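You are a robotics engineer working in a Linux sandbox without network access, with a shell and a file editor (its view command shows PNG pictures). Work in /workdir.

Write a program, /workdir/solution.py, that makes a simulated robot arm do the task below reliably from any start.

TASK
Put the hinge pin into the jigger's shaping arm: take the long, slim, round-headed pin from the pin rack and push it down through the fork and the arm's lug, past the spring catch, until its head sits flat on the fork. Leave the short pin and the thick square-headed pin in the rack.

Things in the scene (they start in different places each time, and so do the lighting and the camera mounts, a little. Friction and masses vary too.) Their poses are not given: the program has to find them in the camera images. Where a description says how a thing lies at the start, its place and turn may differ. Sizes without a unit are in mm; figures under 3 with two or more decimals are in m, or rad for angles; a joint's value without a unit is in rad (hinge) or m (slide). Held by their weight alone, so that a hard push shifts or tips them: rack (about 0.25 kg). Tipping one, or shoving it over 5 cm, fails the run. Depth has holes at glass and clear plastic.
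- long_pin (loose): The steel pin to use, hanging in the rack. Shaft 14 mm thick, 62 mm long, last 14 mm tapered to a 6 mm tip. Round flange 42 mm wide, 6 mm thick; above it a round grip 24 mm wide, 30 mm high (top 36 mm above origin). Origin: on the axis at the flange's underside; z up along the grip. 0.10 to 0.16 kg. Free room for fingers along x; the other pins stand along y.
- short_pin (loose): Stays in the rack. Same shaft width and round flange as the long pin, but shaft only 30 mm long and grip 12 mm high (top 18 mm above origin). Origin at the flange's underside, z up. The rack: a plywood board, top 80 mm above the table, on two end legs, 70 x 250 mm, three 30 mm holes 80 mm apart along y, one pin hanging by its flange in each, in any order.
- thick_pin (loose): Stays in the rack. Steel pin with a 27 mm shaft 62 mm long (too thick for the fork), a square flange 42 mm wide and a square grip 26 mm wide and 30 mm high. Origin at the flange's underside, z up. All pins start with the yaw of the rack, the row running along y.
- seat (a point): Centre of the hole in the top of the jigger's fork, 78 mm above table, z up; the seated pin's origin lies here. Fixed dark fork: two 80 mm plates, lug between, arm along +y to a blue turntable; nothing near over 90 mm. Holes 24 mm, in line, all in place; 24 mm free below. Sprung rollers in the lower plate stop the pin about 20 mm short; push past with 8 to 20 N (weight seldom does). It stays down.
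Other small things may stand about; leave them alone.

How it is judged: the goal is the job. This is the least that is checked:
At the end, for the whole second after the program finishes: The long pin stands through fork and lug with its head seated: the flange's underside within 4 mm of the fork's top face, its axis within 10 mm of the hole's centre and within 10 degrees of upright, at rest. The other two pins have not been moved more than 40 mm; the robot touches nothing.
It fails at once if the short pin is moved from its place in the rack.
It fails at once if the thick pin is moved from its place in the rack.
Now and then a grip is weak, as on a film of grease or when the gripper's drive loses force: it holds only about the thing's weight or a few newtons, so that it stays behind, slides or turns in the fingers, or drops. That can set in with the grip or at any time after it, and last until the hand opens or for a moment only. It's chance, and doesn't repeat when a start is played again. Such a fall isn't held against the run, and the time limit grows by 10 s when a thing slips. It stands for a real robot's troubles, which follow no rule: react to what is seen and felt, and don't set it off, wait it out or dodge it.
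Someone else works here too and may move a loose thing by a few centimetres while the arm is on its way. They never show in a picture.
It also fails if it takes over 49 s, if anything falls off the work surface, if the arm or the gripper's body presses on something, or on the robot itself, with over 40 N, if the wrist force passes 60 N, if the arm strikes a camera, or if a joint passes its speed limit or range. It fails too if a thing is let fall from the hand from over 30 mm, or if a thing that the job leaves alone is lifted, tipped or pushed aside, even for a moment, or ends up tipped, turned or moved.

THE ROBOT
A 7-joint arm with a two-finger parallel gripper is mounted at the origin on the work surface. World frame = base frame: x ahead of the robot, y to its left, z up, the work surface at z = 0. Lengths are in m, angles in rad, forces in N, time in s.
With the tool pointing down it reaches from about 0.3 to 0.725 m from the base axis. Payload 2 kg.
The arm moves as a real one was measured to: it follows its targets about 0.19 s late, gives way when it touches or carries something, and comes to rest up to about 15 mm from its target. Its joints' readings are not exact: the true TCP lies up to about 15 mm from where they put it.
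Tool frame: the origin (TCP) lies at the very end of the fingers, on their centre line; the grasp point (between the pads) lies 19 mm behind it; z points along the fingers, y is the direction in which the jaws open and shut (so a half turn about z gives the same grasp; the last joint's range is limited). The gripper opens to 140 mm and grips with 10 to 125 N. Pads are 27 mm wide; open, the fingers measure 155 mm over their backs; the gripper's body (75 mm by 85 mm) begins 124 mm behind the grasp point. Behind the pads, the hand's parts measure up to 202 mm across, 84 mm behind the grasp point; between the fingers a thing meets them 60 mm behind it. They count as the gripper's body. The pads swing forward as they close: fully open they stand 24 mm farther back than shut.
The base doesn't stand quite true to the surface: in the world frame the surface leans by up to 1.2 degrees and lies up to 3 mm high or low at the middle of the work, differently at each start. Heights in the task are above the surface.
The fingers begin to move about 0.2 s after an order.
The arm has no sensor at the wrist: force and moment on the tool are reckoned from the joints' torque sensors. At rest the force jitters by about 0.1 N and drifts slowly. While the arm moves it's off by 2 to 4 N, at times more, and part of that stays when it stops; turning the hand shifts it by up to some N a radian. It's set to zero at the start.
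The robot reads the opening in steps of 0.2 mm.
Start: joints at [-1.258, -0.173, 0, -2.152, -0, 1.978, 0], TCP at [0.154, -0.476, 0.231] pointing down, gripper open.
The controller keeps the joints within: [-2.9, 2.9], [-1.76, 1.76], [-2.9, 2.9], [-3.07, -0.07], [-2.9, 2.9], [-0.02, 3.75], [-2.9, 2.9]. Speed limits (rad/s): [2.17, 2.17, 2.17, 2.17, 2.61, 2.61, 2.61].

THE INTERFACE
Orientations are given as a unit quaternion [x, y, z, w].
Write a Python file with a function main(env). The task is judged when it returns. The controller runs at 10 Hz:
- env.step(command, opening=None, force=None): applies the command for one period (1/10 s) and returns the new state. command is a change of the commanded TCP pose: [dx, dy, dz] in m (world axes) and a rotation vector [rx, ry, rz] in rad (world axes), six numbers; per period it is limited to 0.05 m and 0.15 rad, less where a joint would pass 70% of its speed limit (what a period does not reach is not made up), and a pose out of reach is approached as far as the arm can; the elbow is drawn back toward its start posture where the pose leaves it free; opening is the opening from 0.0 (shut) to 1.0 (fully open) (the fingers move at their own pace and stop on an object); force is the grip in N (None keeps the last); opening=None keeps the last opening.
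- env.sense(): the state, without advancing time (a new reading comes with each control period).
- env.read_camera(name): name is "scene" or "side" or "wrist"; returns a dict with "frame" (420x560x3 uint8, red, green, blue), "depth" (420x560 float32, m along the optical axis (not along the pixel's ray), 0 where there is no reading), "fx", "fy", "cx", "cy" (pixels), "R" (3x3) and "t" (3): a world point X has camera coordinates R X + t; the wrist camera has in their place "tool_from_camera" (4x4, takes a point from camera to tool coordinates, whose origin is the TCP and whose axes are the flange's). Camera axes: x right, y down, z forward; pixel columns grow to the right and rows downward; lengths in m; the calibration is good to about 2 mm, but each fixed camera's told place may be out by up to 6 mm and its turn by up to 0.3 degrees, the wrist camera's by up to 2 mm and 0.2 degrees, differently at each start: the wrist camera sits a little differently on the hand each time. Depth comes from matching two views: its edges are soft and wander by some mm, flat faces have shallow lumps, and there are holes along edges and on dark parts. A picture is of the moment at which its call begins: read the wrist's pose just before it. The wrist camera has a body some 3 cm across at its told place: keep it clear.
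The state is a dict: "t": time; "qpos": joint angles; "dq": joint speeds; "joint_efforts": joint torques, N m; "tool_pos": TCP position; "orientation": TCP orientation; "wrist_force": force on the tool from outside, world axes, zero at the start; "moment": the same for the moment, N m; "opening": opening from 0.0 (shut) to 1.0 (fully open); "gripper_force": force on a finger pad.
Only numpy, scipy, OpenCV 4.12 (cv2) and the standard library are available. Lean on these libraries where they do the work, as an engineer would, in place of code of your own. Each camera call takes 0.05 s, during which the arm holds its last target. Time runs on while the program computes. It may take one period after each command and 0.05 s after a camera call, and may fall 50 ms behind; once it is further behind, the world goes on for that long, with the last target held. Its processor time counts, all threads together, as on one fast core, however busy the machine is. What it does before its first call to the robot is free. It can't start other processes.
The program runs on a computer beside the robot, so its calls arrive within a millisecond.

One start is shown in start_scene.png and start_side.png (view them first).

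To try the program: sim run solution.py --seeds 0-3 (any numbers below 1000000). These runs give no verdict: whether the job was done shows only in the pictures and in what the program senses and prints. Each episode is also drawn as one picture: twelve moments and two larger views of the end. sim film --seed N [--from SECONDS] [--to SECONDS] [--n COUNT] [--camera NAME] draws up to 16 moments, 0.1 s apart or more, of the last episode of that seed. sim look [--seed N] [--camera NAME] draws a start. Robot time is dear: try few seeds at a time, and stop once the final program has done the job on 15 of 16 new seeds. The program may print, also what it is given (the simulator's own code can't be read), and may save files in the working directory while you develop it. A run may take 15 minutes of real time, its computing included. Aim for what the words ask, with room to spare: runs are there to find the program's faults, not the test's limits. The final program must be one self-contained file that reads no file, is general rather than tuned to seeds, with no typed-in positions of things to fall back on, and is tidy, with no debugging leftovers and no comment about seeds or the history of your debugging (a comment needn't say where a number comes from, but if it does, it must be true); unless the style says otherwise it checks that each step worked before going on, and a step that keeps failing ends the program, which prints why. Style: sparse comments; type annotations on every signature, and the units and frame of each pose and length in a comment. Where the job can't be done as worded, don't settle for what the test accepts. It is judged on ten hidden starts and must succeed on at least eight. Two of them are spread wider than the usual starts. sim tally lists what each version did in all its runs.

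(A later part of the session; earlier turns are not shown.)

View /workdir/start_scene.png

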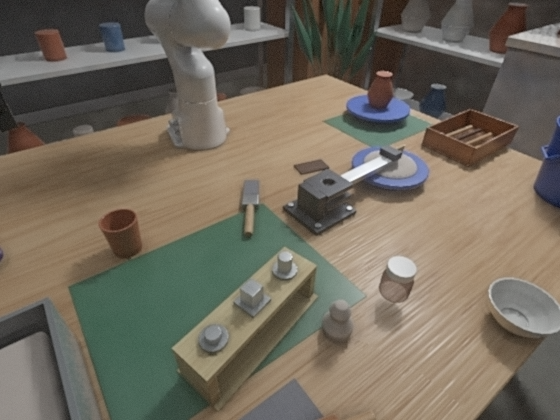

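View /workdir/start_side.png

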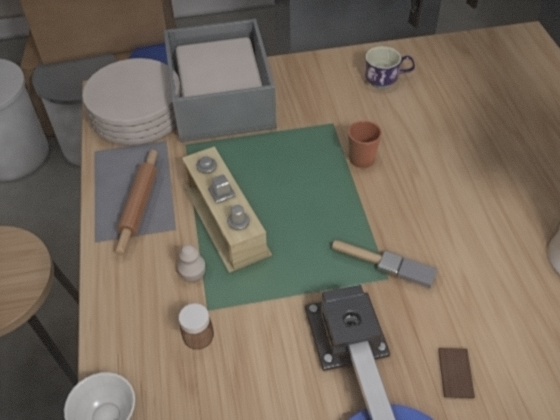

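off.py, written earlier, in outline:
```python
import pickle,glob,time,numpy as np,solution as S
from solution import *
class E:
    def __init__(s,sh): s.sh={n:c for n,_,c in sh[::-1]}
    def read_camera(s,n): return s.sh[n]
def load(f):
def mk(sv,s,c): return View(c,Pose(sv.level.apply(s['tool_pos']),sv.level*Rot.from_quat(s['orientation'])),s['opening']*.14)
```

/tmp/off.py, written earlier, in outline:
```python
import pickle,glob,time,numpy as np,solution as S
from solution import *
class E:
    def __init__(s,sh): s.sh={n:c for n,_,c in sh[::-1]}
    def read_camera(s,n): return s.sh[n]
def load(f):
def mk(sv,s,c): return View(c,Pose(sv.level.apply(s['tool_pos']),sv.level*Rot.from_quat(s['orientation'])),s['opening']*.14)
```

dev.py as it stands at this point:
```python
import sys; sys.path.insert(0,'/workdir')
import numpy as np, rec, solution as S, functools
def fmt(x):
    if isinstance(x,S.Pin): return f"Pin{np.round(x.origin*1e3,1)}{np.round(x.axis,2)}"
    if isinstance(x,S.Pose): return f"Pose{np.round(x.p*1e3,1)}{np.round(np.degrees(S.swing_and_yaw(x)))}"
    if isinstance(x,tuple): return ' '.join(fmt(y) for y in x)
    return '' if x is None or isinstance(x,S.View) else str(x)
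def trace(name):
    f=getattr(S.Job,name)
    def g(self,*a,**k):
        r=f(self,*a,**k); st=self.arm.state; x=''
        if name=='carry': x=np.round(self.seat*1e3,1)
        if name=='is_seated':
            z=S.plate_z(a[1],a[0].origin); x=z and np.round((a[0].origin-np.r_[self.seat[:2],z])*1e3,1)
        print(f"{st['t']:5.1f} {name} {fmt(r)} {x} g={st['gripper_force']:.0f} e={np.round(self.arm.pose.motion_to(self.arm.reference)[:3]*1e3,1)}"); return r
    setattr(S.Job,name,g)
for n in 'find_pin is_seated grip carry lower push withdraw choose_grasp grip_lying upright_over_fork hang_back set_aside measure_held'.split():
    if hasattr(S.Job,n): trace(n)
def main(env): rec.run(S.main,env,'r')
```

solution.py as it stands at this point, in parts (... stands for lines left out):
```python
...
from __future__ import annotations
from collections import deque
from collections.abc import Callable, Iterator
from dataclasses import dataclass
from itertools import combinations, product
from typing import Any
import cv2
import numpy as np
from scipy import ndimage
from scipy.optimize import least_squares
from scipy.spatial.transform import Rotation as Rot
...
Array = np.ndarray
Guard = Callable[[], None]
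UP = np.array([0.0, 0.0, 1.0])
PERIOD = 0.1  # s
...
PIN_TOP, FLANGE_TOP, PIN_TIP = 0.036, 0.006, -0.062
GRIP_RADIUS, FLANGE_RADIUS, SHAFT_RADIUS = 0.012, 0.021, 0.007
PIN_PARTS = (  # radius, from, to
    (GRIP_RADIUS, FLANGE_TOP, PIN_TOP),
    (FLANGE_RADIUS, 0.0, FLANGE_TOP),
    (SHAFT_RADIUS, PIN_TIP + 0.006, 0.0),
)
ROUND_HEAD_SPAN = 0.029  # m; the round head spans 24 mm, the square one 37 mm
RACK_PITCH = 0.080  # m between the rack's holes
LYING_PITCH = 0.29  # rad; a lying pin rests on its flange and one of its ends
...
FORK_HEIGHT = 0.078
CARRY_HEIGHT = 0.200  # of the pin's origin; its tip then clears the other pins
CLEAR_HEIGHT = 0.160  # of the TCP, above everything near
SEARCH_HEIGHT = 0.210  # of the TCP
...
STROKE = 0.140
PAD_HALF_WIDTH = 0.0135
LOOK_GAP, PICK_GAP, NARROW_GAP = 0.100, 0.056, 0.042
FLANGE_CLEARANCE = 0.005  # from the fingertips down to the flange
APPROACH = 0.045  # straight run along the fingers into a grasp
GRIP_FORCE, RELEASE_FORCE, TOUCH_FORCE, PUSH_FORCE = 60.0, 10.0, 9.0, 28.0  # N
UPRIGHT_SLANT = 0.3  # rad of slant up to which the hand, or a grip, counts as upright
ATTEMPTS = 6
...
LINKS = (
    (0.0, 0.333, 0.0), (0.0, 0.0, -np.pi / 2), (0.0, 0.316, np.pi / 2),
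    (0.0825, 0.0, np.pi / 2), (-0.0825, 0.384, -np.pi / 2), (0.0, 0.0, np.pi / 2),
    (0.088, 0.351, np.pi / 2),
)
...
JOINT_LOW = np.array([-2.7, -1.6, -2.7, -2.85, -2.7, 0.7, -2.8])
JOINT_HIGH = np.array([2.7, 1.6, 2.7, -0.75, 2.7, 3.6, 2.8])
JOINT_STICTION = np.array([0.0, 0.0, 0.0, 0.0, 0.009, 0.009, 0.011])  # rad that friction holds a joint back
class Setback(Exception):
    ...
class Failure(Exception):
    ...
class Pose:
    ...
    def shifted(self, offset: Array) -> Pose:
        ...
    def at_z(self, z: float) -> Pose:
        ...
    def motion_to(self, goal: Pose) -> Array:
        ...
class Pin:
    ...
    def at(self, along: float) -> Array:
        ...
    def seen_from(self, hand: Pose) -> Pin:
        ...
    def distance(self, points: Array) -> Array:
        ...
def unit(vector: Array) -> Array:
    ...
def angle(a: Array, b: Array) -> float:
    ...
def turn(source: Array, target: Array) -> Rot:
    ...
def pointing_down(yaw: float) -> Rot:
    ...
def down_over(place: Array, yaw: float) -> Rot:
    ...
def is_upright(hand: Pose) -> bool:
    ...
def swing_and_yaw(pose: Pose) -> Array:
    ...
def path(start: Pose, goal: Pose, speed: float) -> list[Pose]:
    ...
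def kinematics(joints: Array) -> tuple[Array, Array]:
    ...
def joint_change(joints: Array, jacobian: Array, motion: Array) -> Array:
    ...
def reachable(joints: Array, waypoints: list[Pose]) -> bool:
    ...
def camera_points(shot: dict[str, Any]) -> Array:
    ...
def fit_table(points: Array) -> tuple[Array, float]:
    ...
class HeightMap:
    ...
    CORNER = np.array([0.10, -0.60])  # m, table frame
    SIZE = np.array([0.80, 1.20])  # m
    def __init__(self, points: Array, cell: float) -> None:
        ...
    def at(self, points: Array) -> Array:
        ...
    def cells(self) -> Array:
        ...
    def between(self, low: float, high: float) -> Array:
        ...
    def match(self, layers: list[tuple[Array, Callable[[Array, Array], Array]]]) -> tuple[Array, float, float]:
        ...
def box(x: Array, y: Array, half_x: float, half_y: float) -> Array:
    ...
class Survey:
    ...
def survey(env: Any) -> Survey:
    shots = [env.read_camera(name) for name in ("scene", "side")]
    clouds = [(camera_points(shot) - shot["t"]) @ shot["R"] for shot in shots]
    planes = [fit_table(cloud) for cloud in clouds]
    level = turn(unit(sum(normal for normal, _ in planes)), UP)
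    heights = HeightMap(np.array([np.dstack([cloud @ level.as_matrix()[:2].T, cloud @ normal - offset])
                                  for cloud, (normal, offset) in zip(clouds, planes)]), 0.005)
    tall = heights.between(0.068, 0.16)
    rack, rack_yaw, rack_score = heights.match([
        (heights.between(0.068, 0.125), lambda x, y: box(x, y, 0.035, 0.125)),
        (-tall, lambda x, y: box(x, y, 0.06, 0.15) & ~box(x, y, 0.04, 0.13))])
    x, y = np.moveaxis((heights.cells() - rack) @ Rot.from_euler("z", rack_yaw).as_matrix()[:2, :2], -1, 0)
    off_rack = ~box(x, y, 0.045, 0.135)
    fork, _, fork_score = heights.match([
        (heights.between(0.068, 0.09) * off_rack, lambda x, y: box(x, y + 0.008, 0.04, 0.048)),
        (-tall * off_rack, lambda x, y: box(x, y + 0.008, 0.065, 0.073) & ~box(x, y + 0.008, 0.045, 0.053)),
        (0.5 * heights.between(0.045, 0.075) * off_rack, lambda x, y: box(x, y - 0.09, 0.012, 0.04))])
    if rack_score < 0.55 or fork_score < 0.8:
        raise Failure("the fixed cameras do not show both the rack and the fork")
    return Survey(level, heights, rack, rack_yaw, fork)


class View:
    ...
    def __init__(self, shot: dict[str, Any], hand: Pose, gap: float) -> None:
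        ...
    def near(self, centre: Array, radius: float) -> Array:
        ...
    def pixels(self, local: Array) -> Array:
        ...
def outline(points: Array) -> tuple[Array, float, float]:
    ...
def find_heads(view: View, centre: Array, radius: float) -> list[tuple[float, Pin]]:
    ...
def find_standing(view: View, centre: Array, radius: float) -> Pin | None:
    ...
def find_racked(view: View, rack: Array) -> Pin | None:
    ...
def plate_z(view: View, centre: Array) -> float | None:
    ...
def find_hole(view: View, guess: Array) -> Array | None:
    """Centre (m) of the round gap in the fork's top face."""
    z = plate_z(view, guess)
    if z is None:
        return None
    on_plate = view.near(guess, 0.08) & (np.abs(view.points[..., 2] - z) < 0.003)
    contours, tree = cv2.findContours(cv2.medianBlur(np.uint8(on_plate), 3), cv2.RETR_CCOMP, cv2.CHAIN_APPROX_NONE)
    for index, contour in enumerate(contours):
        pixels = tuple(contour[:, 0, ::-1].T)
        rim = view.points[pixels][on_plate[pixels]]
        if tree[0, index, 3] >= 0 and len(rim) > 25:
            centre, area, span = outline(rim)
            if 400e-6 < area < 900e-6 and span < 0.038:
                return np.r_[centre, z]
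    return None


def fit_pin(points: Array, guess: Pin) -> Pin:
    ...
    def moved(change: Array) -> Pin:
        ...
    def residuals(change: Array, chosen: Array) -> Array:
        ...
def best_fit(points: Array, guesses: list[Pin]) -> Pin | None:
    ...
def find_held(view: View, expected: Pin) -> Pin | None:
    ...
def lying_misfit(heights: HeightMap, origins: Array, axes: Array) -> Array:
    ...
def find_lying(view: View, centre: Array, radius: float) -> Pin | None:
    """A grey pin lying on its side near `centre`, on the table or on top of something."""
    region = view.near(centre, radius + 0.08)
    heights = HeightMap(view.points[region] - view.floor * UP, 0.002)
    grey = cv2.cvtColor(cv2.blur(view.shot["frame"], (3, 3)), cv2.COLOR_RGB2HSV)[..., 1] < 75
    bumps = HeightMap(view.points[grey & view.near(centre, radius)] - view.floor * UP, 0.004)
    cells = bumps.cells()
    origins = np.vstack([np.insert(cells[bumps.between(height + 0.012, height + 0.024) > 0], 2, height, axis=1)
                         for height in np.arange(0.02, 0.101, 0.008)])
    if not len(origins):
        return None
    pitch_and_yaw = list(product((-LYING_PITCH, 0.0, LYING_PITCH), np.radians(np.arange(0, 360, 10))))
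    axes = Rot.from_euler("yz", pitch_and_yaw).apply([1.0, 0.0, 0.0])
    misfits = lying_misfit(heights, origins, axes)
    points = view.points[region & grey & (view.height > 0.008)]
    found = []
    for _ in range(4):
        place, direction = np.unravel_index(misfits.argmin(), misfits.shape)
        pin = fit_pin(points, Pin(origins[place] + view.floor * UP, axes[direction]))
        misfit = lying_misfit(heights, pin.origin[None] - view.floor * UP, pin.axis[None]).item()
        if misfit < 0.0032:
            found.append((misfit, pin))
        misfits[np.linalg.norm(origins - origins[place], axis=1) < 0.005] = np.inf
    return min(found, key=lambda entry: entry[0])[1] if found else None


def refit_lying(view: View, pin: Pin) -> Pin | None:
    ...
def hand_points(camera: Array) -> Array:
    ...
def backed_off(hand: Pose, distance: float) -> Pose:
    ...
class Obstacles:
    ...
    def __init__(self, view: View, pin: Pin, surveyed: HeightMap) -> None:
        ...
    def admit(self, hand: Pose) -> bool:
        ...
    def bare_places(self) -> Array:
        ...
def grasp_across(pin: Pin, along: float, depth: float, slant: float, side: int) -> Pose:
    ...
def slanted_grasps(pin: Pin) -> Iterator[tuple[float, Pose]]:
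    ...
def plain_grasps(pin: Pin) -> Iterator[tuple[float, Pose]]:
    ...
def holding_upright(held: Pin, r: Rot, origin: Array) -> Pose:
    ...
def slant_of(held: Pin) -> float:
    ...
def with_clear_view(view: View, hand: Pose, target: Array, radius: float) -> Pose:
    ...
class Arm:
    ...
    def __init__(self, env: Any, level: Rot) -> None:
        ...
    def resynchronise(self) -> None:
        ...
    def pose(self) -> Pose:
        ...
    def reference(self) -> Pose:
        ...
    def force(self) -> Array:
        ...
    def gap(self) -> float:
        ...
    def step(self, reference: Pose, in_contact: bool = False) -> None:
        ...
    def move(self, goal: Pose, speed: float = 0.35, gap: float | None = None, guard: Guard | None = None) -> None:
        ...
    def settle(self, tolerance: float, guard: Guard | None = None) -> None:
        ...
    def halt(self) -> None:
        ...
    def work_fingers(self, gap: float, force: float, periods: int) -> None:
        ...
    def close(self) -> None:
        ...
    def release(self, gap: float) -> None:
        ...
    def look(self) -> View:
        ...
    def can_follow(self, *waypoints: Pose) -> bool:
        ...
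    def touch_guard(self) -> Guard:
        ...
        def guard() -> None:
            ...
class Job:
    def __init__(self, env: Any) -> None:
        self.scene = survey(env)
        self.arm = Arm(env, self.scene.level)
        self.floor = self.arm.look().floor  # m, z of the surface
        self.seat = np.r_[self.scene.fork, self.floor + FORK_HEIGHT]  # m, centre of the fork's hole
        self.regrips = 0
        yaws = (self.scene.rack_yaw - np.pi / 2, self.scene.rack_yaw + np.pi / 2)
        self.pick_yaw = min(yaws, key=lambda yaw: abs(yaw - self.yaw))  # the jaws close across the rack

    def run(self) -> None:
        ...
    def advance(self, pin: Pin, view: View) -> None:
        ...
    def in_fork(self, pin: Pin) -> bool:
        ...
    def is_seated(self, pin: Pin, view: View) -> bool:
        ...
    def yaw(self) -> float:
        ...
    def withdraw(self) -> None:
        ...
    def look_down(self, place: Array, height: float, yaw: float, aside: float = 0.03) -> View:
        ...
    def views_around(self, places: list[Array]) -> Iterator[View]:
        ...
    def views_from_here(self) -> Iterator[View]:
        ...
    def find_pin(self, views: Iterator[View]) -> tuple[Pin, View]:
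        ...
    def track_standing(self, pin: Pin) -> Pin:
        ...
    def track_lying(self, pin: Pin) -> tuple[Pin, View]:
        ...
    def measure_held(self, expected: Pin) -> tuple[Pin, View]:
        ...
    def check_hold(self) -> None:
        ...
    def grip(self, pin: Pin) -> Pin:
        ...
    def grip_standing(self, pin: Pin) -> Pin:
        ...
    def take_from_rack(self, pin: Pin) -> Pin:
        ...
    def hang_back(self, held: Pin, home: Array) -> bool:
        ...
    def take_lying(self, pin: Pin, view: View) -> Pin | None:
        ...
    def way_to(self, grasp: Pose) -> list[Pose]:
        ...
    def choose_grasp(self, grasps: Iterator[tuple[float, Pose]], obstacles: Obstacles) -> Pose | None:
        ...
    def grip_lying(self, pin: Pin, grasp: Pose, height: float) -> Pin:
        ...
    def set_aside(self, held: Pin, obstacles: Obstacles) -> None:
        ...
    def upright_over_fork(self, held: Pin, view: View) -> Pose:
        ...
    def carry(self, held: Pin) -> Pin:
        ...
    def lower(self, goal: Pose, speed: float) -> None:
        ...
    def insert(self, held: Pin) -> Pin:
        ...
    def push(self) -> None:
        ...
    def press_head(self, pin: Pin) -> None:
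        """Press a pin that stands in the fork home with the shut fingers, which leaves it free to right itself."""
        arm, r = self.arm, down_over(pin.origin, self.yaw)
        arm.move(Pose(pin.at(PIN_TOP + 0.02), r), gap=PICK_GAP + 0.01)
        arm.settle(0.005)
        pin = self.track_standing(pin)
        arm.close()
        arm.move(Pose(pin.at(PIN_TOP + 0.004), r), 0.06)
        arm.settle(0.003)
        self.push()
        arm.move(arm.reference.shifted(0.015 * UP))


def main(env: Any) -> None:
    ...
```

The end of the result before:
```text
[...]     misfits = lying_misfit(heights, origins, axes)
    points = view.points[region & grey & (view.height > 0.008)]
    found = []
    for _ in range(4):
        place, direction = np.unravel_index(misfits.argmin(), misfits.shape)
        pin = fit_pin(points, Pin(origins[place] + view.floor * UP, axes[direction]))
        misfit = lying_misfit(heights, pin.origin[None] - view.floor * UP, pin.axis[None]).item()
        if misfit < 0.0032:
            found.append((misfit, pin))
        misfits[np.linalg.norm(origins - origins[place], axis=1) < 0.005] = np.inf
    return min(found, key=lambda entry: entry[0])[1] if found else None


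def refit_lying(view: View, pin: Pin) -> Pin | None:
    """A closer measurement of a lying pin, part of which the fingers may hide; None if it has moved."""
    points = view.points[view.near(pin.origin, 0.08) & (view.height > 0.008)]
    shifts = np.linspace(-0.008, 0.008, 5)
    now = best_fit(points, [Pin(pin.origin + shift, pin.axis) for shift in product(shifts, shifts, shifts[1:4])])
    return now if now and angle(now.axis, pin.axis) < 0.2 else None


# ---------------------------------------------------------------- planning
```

```bash
cd /workdir; python3 - <<'E'
s=open('solution.py').read()
def rep(a,b):
    global s
    assert s.count(a)==1,(s.count(a),a); s=s.replace(a,b)
rep("if misfit < 0.0032:","if misfit < 0.0032 and abs(pin.axis[2]) < 0.6:")
rep("        self.regrips = 0\n","        self.regrips = self.presses = 0\n")
rep('''        arm, r = self.arm, down_over(pin.origin, self.yaw)
''','''        if self.presses == 2:
            raise Failure("the pin stands in the fork, but pressing does not bring its head down flat")
        self.presses += 1
        arm, r = self.arm, down_over(pin.origin, self.yaw)
''')
rep("A grey pin lying on its side near `centre`","A grey pin lying on its side within `radius` (m) of `centre` (m)")
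open('solution.py','w').write(s)
E
sed 's/^    if rack_score < 0.55/    print("   score",round(float(rack_score),2),round(float(fork_score),2),np.round(rack*1e3),np.round(fork*1e3),end="")\n&/; s/^            if 400e-6 < area < 900e-6/            print(" hole",round(area*1e6),round(span*1e3,1),"nan%",round(100*np.isnan(view.local[...,2][cv2.dilate(np.uint8(on_plate),np.ones((3,3)))>0]).mean(),1),end="")\n&/' solution.py > /tmp/solution.py
cat > /tmp/off5.py <<'E'
from off import *
spans=[]
for f in sorted(glob.glob('data/[rx]_*')):
    print(f,end=''); sv,W,dt=load(f)
    for w in W:
        if w[0]['opening']>.3 and w[0]['t']<6.2 and w[0]['t']>1: spans+=[round(s*1e3,1) for s,_ in find_heads(mk(sv,*w),sv.rack,.2)]
    for w in W:
        if w[0]['opening']<.2 and np.linalg.norm(w[0]['tool_pos'][:2]-sv.fork)<.15 and w[0]['t']>7.2: h=find_hole(mk(sv,*w),sv.fork); print(' |',mm(h if h is None else h[:2]-sv.fork),end='')
    print()
print(sorted(spans))
log,shots=pickle.load(open(f,'rb'))
for f in sorted(glob.glob('data/[rx]_*'))[::3]:
    log,shots=pickle.load(open(f,'rb'))
    for k in (0,1):
        e=E(shots); e.sh['scene']=e.sh['side']=shots[k][2]
        try: survey(e)
        except Failure as x: print(' FAIL',end='')
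    print()
E
OMP_NUM_THREADS=1 python3 /tmp/off5.py
```

```text
data/r_20886.pkl   score 0.92 1.39 [ 568. -178.] [668.  78.] hole 592 29.4 nan% 1.1 | [10.2 -8. ]
data/r_21389.pkl   score 0.92 1.38 [ 503. -197.] [518. 113.] hole 578 29.3 nan% 1.1 | [ 4.2 -7.4]
data/r_21517.pkl   score 0.91 1.4 [ 568. -292.] [622.  98.] hole 647 30.9 nan% 1.0 | [11.5 -7.8]
data/r_25762.pkl   score 0.92 1.39 [ 518. -232.] [612.   3.] | None hole 642 31.1 nan% 0.8 | [ 3.2 -7.3]
data/r_27297.pkl   score 0.95 1.39 [ 658. -277.] [648. 172.] hole 593 29.6 nan% 1.1 | [  9. -12.]
data/r_27454.pkl   score 0.86 1.42 [ 402. -282.] [518.  18.] hole 584 29.3 nan% 1.2 | [  0.9 -13.5]
data/x_18056.pkl   score 0.92 1.39 [ 552. -248.] [483.  13.] hole 605 30.5 nan% 0.6 | [5.3 4.3]
data/x_18162.pkl   score 0.92 1.39 [ 513. -267.] [542. 178.] hole 616 30.1 nan% 1.3 | [ 9.7 -4.5]
data/x_18833.pkl   score 0.97 1.43 [ 662. -162.] [558. 108.] hole 628 30.7 nan% 0.9 | [  5.  -11.6] hole 652 32.5 nan% 1.5 | [6.1 1.8]
data/x_20584.pkl   score 0.96 1.37 [ 518. -127.] [568. 128.] hole 618 31.5 nan% 1.3 | [ 6.1 -6.6] hole 633 30.0 nan% 1.4 | [12.1 -6.2]
data/x_22493.pkl   score 0.87 1.39 [ 602. -242.] [552. 133.] hole 661 30.4 nan% 1.3 | [  1.1 -10.7]
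data/x_22771.pkl   score 0.92 1.44 [ 422. -167.] [552.  68.] hole 616 29.3 nan% 1.3 | [ 8.9 -1.3]
data/x_22950.pkl   score 0.9 1.4 [ 548. -182.] [592.  83.] | None hole 712 32.8 nan% 1.1 | [  1.2 -11.4]
data/x_24009.pkl   score 0.95 1.33 [ 528. -267.] [628.  57.]
data/x_24557.pkl   score 0.92 1.4 [ 452. -182.] [592.  88.] hole 651 31.2 nan% 1.1 | [ 2.4 -2. ]
data/x_25354.pkl   score 0.92 1.35 [ 442. -152.] [528. 168.] hole 660 30.7 nan% 0.9 | [13.8  1.4]
data/x_25685.pkl   score 0.96 1.38 [ 672. -122.] [498. 148.]
data/x_28374.pkl   score 0.93 1.37 [ 478. -267.] [622.   3.] hole 634 30.4 nan% 1.0 | [ 4.6 -2.7]
data/x_28431.pkl   score 0.91 1.4 [ 508. -222.] [488.  42.] hole 636 30.5 nan% 0.9 | [7.2 6.5]
[22.1, 22.7, 23.0, 23.1, 23.1, 23.4, 23.4, 23.6, 23.7, 23.7, 23.8, 23.8, 23.9, 23.9, 24.1, 24.2, 24.2, 24.2, 24.2, 24.3, 24.3, 24.3, 24.4, 24.4, 24.4, 24.4, 24.5, 24.5, 24.6, 24.7, 24.8, 24.8, 24.8, 24.9, 24.9, 25.0, 25.0, 25.1, 25.1, 25.2, 25.2, 25.2, 25.2, 25.3, 25.3, 25.3, 25.3, 25.4, 25.4, 25.6, 25.6, 25.7, 25.7, 26.1, 26.1, 26.6, 27.1, 27.2, 31.5, 31.7, 32.0, 32.0, 32.0, 32.0, 32.1, 32.3, 32.6, 32.6, 32.7, 32.9, 32.9, 33.0, 33.0, 33.2, 33.2, 33.3, 33.3, 33.3, 33.3, 33.4, 33.4, 33.4, 33.5, 33.5, 33.6, 33.7, 33.8, 33.8, 33.9, 33.9, 34.0, 34.2, 34.3, 34.3, 34.3, 34.5, 34.6, 34.9, 35.3, 35.5]
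   score 0.93 1.41 [ 568. -182.] [668.  78.]   score 0.89 1.38 [ 572. -182.] [678.  78.]
   score 0.9 1.4 [ 518. -232.] [608.   8.]   score 0.94 1.4 [ 522. -238.] [612.   3.]
   score 0.93 1.41 [ 548. -242.] [483.  13.]   score 0.92 1.39 [ 548. -252.] [478.  13.]
   score 0.96 1.38 [ 513. -122.] [562. 128.]   score 0.92 1.37 [ 518. -122.] [568. 123.]
   score 0.93 1.4 [ 548. -182.] [588.  83.]   score 0.9 1.35 [ 558. -182.] [592.  83.]
   score 0.88 1.37 [ 442. -157.] [528. 168.]   score 0.92 0.97 [ 442. -152.] [532. 172.]
   score 0.89 1.42 [ 508. -222.] [493.  42.]   score 0.9 1.39 [ 503. -222.] [483.  42.]
```

```bash
cd /workdir; cat > faults.py <<'E'
import sys; sys.path.insert(0,'/workdir')
import dev, rec, solution as S, numpy as np
# test only: weak-grip reading, stale pin position and a wrong hole estimate, once each
class F(rec.Rec):
    weak=0
    def step(s,c,opening=None,force=None):
        st=dict(super().step(c,opening,force)); return s.fake(st,opening)
    def sense(s): return s.fake(dict(super().sense()),0)
    def fake(s,st,o):
        if st['gripper_force']>30 and s.weak==0: s.weak=1
        if s.weak==1 and o and o>0: s.weak=2
        if s.weak==1: st['gripper_force']=15.
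        return st
fr,fh=S.find_racked,S.find_hole; n=[0,0]
def fr2(v,r):
    p=fr(v,r); n[0]+=1
    return S.Pin(p.origin+[.028,.025,0],p.axis) if n[0]==1 else p
def fh2(v,g):
    p=fh(v,g)
    if p is not None: n[1]+=1
    return p+[.019,0,0] if p is not None and n[1]==1 else p
S.find_racked,S.find_hole=fr2,fh2
def main(env): rec.run(S.main,env,'f',F)
E
cat > faults2.py <<'E'
import sys; sys.path.insert(0,'/workdir')
import dev, rec, solution as S, numpy as np
# test only: opens the hand as the tip nears the hole
class F(rec.Rec):
    n=0; top=False
    def step(s,c,opening=None,force=None):
        st=s.s; s.top|=bool(st['tool_pos'][2]>.19 and st['gripper_force']>30)
        if s.n==0 and s.top and st['tool_pos'][2]<.168: s.n=1; print('DROP',st['t'])
        if 0<s.n<=2: s.n+=1; opening=.2
        return super().step(c,opening,force)
def main(env): rec.run(S.main,env,'f',F)
E
sim run faults.py --seeds 30-31 | grep -v -e measure_held -e upright_over;  sim run faults2.py --seeds 32-33 | grep -v -e measure_held -e upright_over; sim tally | tail -4
```

```text
seed 30: ran (29.75 s, 0.75 s of it while the program computed)
  peaks (forces smoothed over 0.04 s; joint_speed as a share of its limit): {'wrist_N': 31.0, 'joint_speed': 0.37}
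  printed:
      2.4 find_pin Pin[ 639.1 -218.9   70.5][0. 0. 1.]   g=0 e=[ 7.2 -3.3  3.1]
    Setback at 3.7 s: the pin is no longer where it was seen.
      4.2 withdraw   g=0 e=[-2.5  1.6 12.2]
      5.5 find_pin Pin[ 611.4 -243.8   70.9][0. 0. 1.]   g=0 e=[ 3.5 -0.4 -2.8]
      5.5 is_seated False [ 3.890e+01 -3.913e+02 -3.000e-01] g=0 e=[ 3.5 -0.4 -2.8]
      9.3 grip Pin[ 1.4 -0.  11.8][ 0. -0. -1.]  g=15 e=[-1.2 -0.7 -0.4]
    Setback at 10.0 s: the pin has slipped out of the fingers.
     11.0 withdraw   g=0 e=[-4.4  1.   0.2]
     11.0 find_pin Pin[ 613.2 -244.1   70.9][0. 0. 1.]   g=0 e=[-4.4  1.   0.2]
     11.0 is_seated False [ 4.070e+01 -3.916e+02 -3.000e-01] g=0 e=[-4.4  1.   0.2]
     13.6 grip Pin[-0.9 -0.  11.1][-0.  0. -1.]  g=60 e=[-0.6  0.2 -0.6]
     16.6 carry Pin[-1.4  1.6 14.4][ 0.01  0.   -1.  ] [597.1 139.5  70.6] g=64 e=[ 4.4 -2.6  0.5]
     18.8 lower   g=65 e=[-1.7 -0.4 -0.3]
    The pin's tip missed the hole.
     20.4 carry Pin[-1.1  1.1 14.4][ 0.01  0.01 -1.  ] [578.9 139.2  70.8] g=64 e=[-9.6 -2.8 -0.5]
     23.0 lower   g=64 e=[ 0.5 -0.7 -1. ]
     26.9 push   g=65 e=[ 0.3 -0.3 -1. ]
     28.4 withdraw   g=0 e=[-3.2  0.3  8.6]
     28.4 find_pin Pin[577.6 140.9  70.8][0. 0. 1.]   g=0 e=[-3.2  0.3  8.6]
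     28.4 is_seated True [-1.3  1.7  0.2] g=0 e=[-3.2  0.3  8.6]
    The long pin is seated in the fork.
    saved f_25046
seed 31: ran (31.03 s, 0.28 s of it while the program computed)
  peaks (forces smoothed over 0.04 s; joint_speed as a share of its limit): {'wrist_N': 32.21, 'joint_speed': 0.4}
  printed:
      2.3 find_pin Pin[ 605.7 -370.3   71.2][0. 0. 1.]   g=0 e=[ 6.6 -4.3  3.6]
      6.9 grip Pin[ 1.9 -0.  11.2][ 0.  0. -1.]  g=15 e=[-1.2  0.7  0.2]
     10.0 lower   g=15 e=[ 1.2 -0.5 -0.9]
     10.0 hang_back True  g=15 e=[ 1.2 -0.5 -0.9]
    Setback at 10.0 s: the grip was weak, so the pin was hung back.
     11.5 withdraw   g=0 e=[-1.   1.2  4.2]
     11.5 find_pin Pin[ 577.5 -396.4   71.4][0. 0. 1.]   g=0 e=[-1.   1.2  4.2]
     11.5 is_seated False [-1.100e+02 -4.739e+02 -1.000e-01] g=0 e=[-1.   1.2  4.2]
     13.8 grip Pin[ 0.9 -0.  10.6][-0.01  0.   -1.  ]  g=60 e=[-0.8 -0.4 -0.3]
     17.3 carry Pin[ 1.  -0.7 10.7][-0.02  0.01 -1.  ] [720.4  69.5  70. ] g=60 e=[7.4 6.3 1.3]
     19.9 lower   g=61 e=[-0.8  0.  -0.5]
    The pin's tip missed the hole.
     21.2 carry Pin[ 1.2 -1.  10.8][-0.02  0.   -1.  ] [701.1  70.1  70.4] g=60 e=[-6.2 -2.2  0.9]
     23.9 lower   g=60 e=[-2.9 -1.5 -2. ]
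     28.2 push   g=60 e=[ 0.4  0.2 -1.4]
     29.7 withdraw   g=0 e=[-2.7 -1.3  8.4]
     29.7 find_pin Pin[700.2  69.8  71. ][0. 0. 1.]   g=0 e=[-2.7 -1.3  8.4]
     29.7 is_seated True [-0.9 -0.2  0.6] g=0 e=[-2.7 -1.3  8.4]
    The long pin is seated in the fork.
    saved f_21876
seed 30 drawn, picture: /workdir/pics/film_49_30.png
seed 31 drawn, picture: /workdir/pics/film_49_31.png
2 run
seed 32: ran (20.64 s, 0.34 s of it while the program computed)
  peaks (forces smoothed over 0.04 s; joint_speed as a share of its limit): {'wrist_N': 29.47, 'joint_speed': 0.38}
  printed:
      2.4 find_pin Pin[ 579.3 -235.9   79.4][0. 0. 1.]   g=0 e=[ 7.  -4.1  3.6]
      6.2 grip Pin[ 3.  -0.  11.5][-0. -0. -1.]  g=61 e=[-1.8 -0.4  0.1]
      9.2 carry Pin[ 0.6  1.9 10.8][-0.   -0.01 -1.  ] [602.5 164.6  77.5] g=60 e=[ 8.3 -0.7  1.4]
    DROP 10.1917
    Setback at 10.7 s: the pin has slipped out of the fingers.
     11.9 withdraw   g=0 e=[-1.3  0.4 12.3]
     11.9 find_pin Pin[606.4 172.9  95.4][0. 0. 1.]   g=0 e=[-1.3  0.4 12.3]
     11.9 is_seated False [ 3.9  8.3 17.4] g=0 e=[-1.3  0.4 12.3]
     17.7 push   g=2 e=[-0.4 -0.2 -1. ]
     19.3 withdraw   g=0 e=[-3.2 -2.6 10.1]
     19.3 find_pin Pin[603.4 167.9  77.5][0. 0. 1.]   g=0 e=[-3.2 -2.6 10.1]
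     19.3 is_seated True [ 0.9  3.2 -0.2] g=0 e=[-3.2 -2.6 10.1]
    The long pin is seated in the fork.
    saved f_23465
seed 33: ran (18.99 s, 0.29 s of it while the program computed)
  peaks (forces smoothed over 0.04 s; joint_speed as a share of its limit): {'wrist_N': 30.0, 'joint_speed': 0.39}
  printed:
      2.2 find_pin Pin[ 469.1 -210.8   89.7][0. 0. 1.]   g=0 e=[10.1 -3.1  1.2]
      5.0 grip Pin[ 0.3 -0.  11.6][ 0.  0. -1.]  g=60 e=[ 0.   0.3 -0.8]
      7.9 carry Pin[-0.8  0.6 12. ][ 0.01  0.   -1.  ] [633.3 132.5  88.2] g=60 e=[ 6.4 -1.   1.8]
    DROP 8.7417
    Setback at 9.2 s: the pin has slipped out of the fingers.
     10.3 withdraw   g=0 e=[-6.1 -0.2  8.5]
     10.3 find_pin Pin[635.2 143.   98.6][0. 0. 1.]   g=0 e=[-6.1 -0.2  8.5]
     10.3 is_seated False [ 1.8 10.5 10.6] g=0 e=[-6.1 -0.2  8.5]
     15.9 push   g=2 e=[-0.4  0.2 -1. ]
     17.6 withdraw   g=0 e=[-3.7 -0.7 10.2]
     17.6 find_pin Pin[634.1 135.8  87.6][0. 0. 1.]   g=0 e=[-3.7 -0.7 10.2]
     17.6 is_seated True [ 0.8  3.3 -0.4] g=0 e=[-3.7 -0.7 10.2]
    The long pin is seated in the fork.
    saved f_22993
seed 32 drawn, picture: /workdir/pics/film_51_32.png
seed 33 drawn, picture: /workdir/pics/film_51_33.png
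2 run
version 6, drop.py: 22 runs, on seeds 3-6,20-28; peak wrist force 61 N, highest fall 120 mm, largest shift of a thing to be left alone 90 mm
version 7, faults.py: 2 runs, on seeds 30-31; peak wrist force 32 N, highest fall 0 mm, largest shift of a thing to be left alone 0 mm
version 8, faults2.py: 2 runs, on seeds 32-33; peak wrist force 30 N, highest fall 45 mm, largest shift of a thing to be left alone 0 mm
The program as it stands hasn't run.
```

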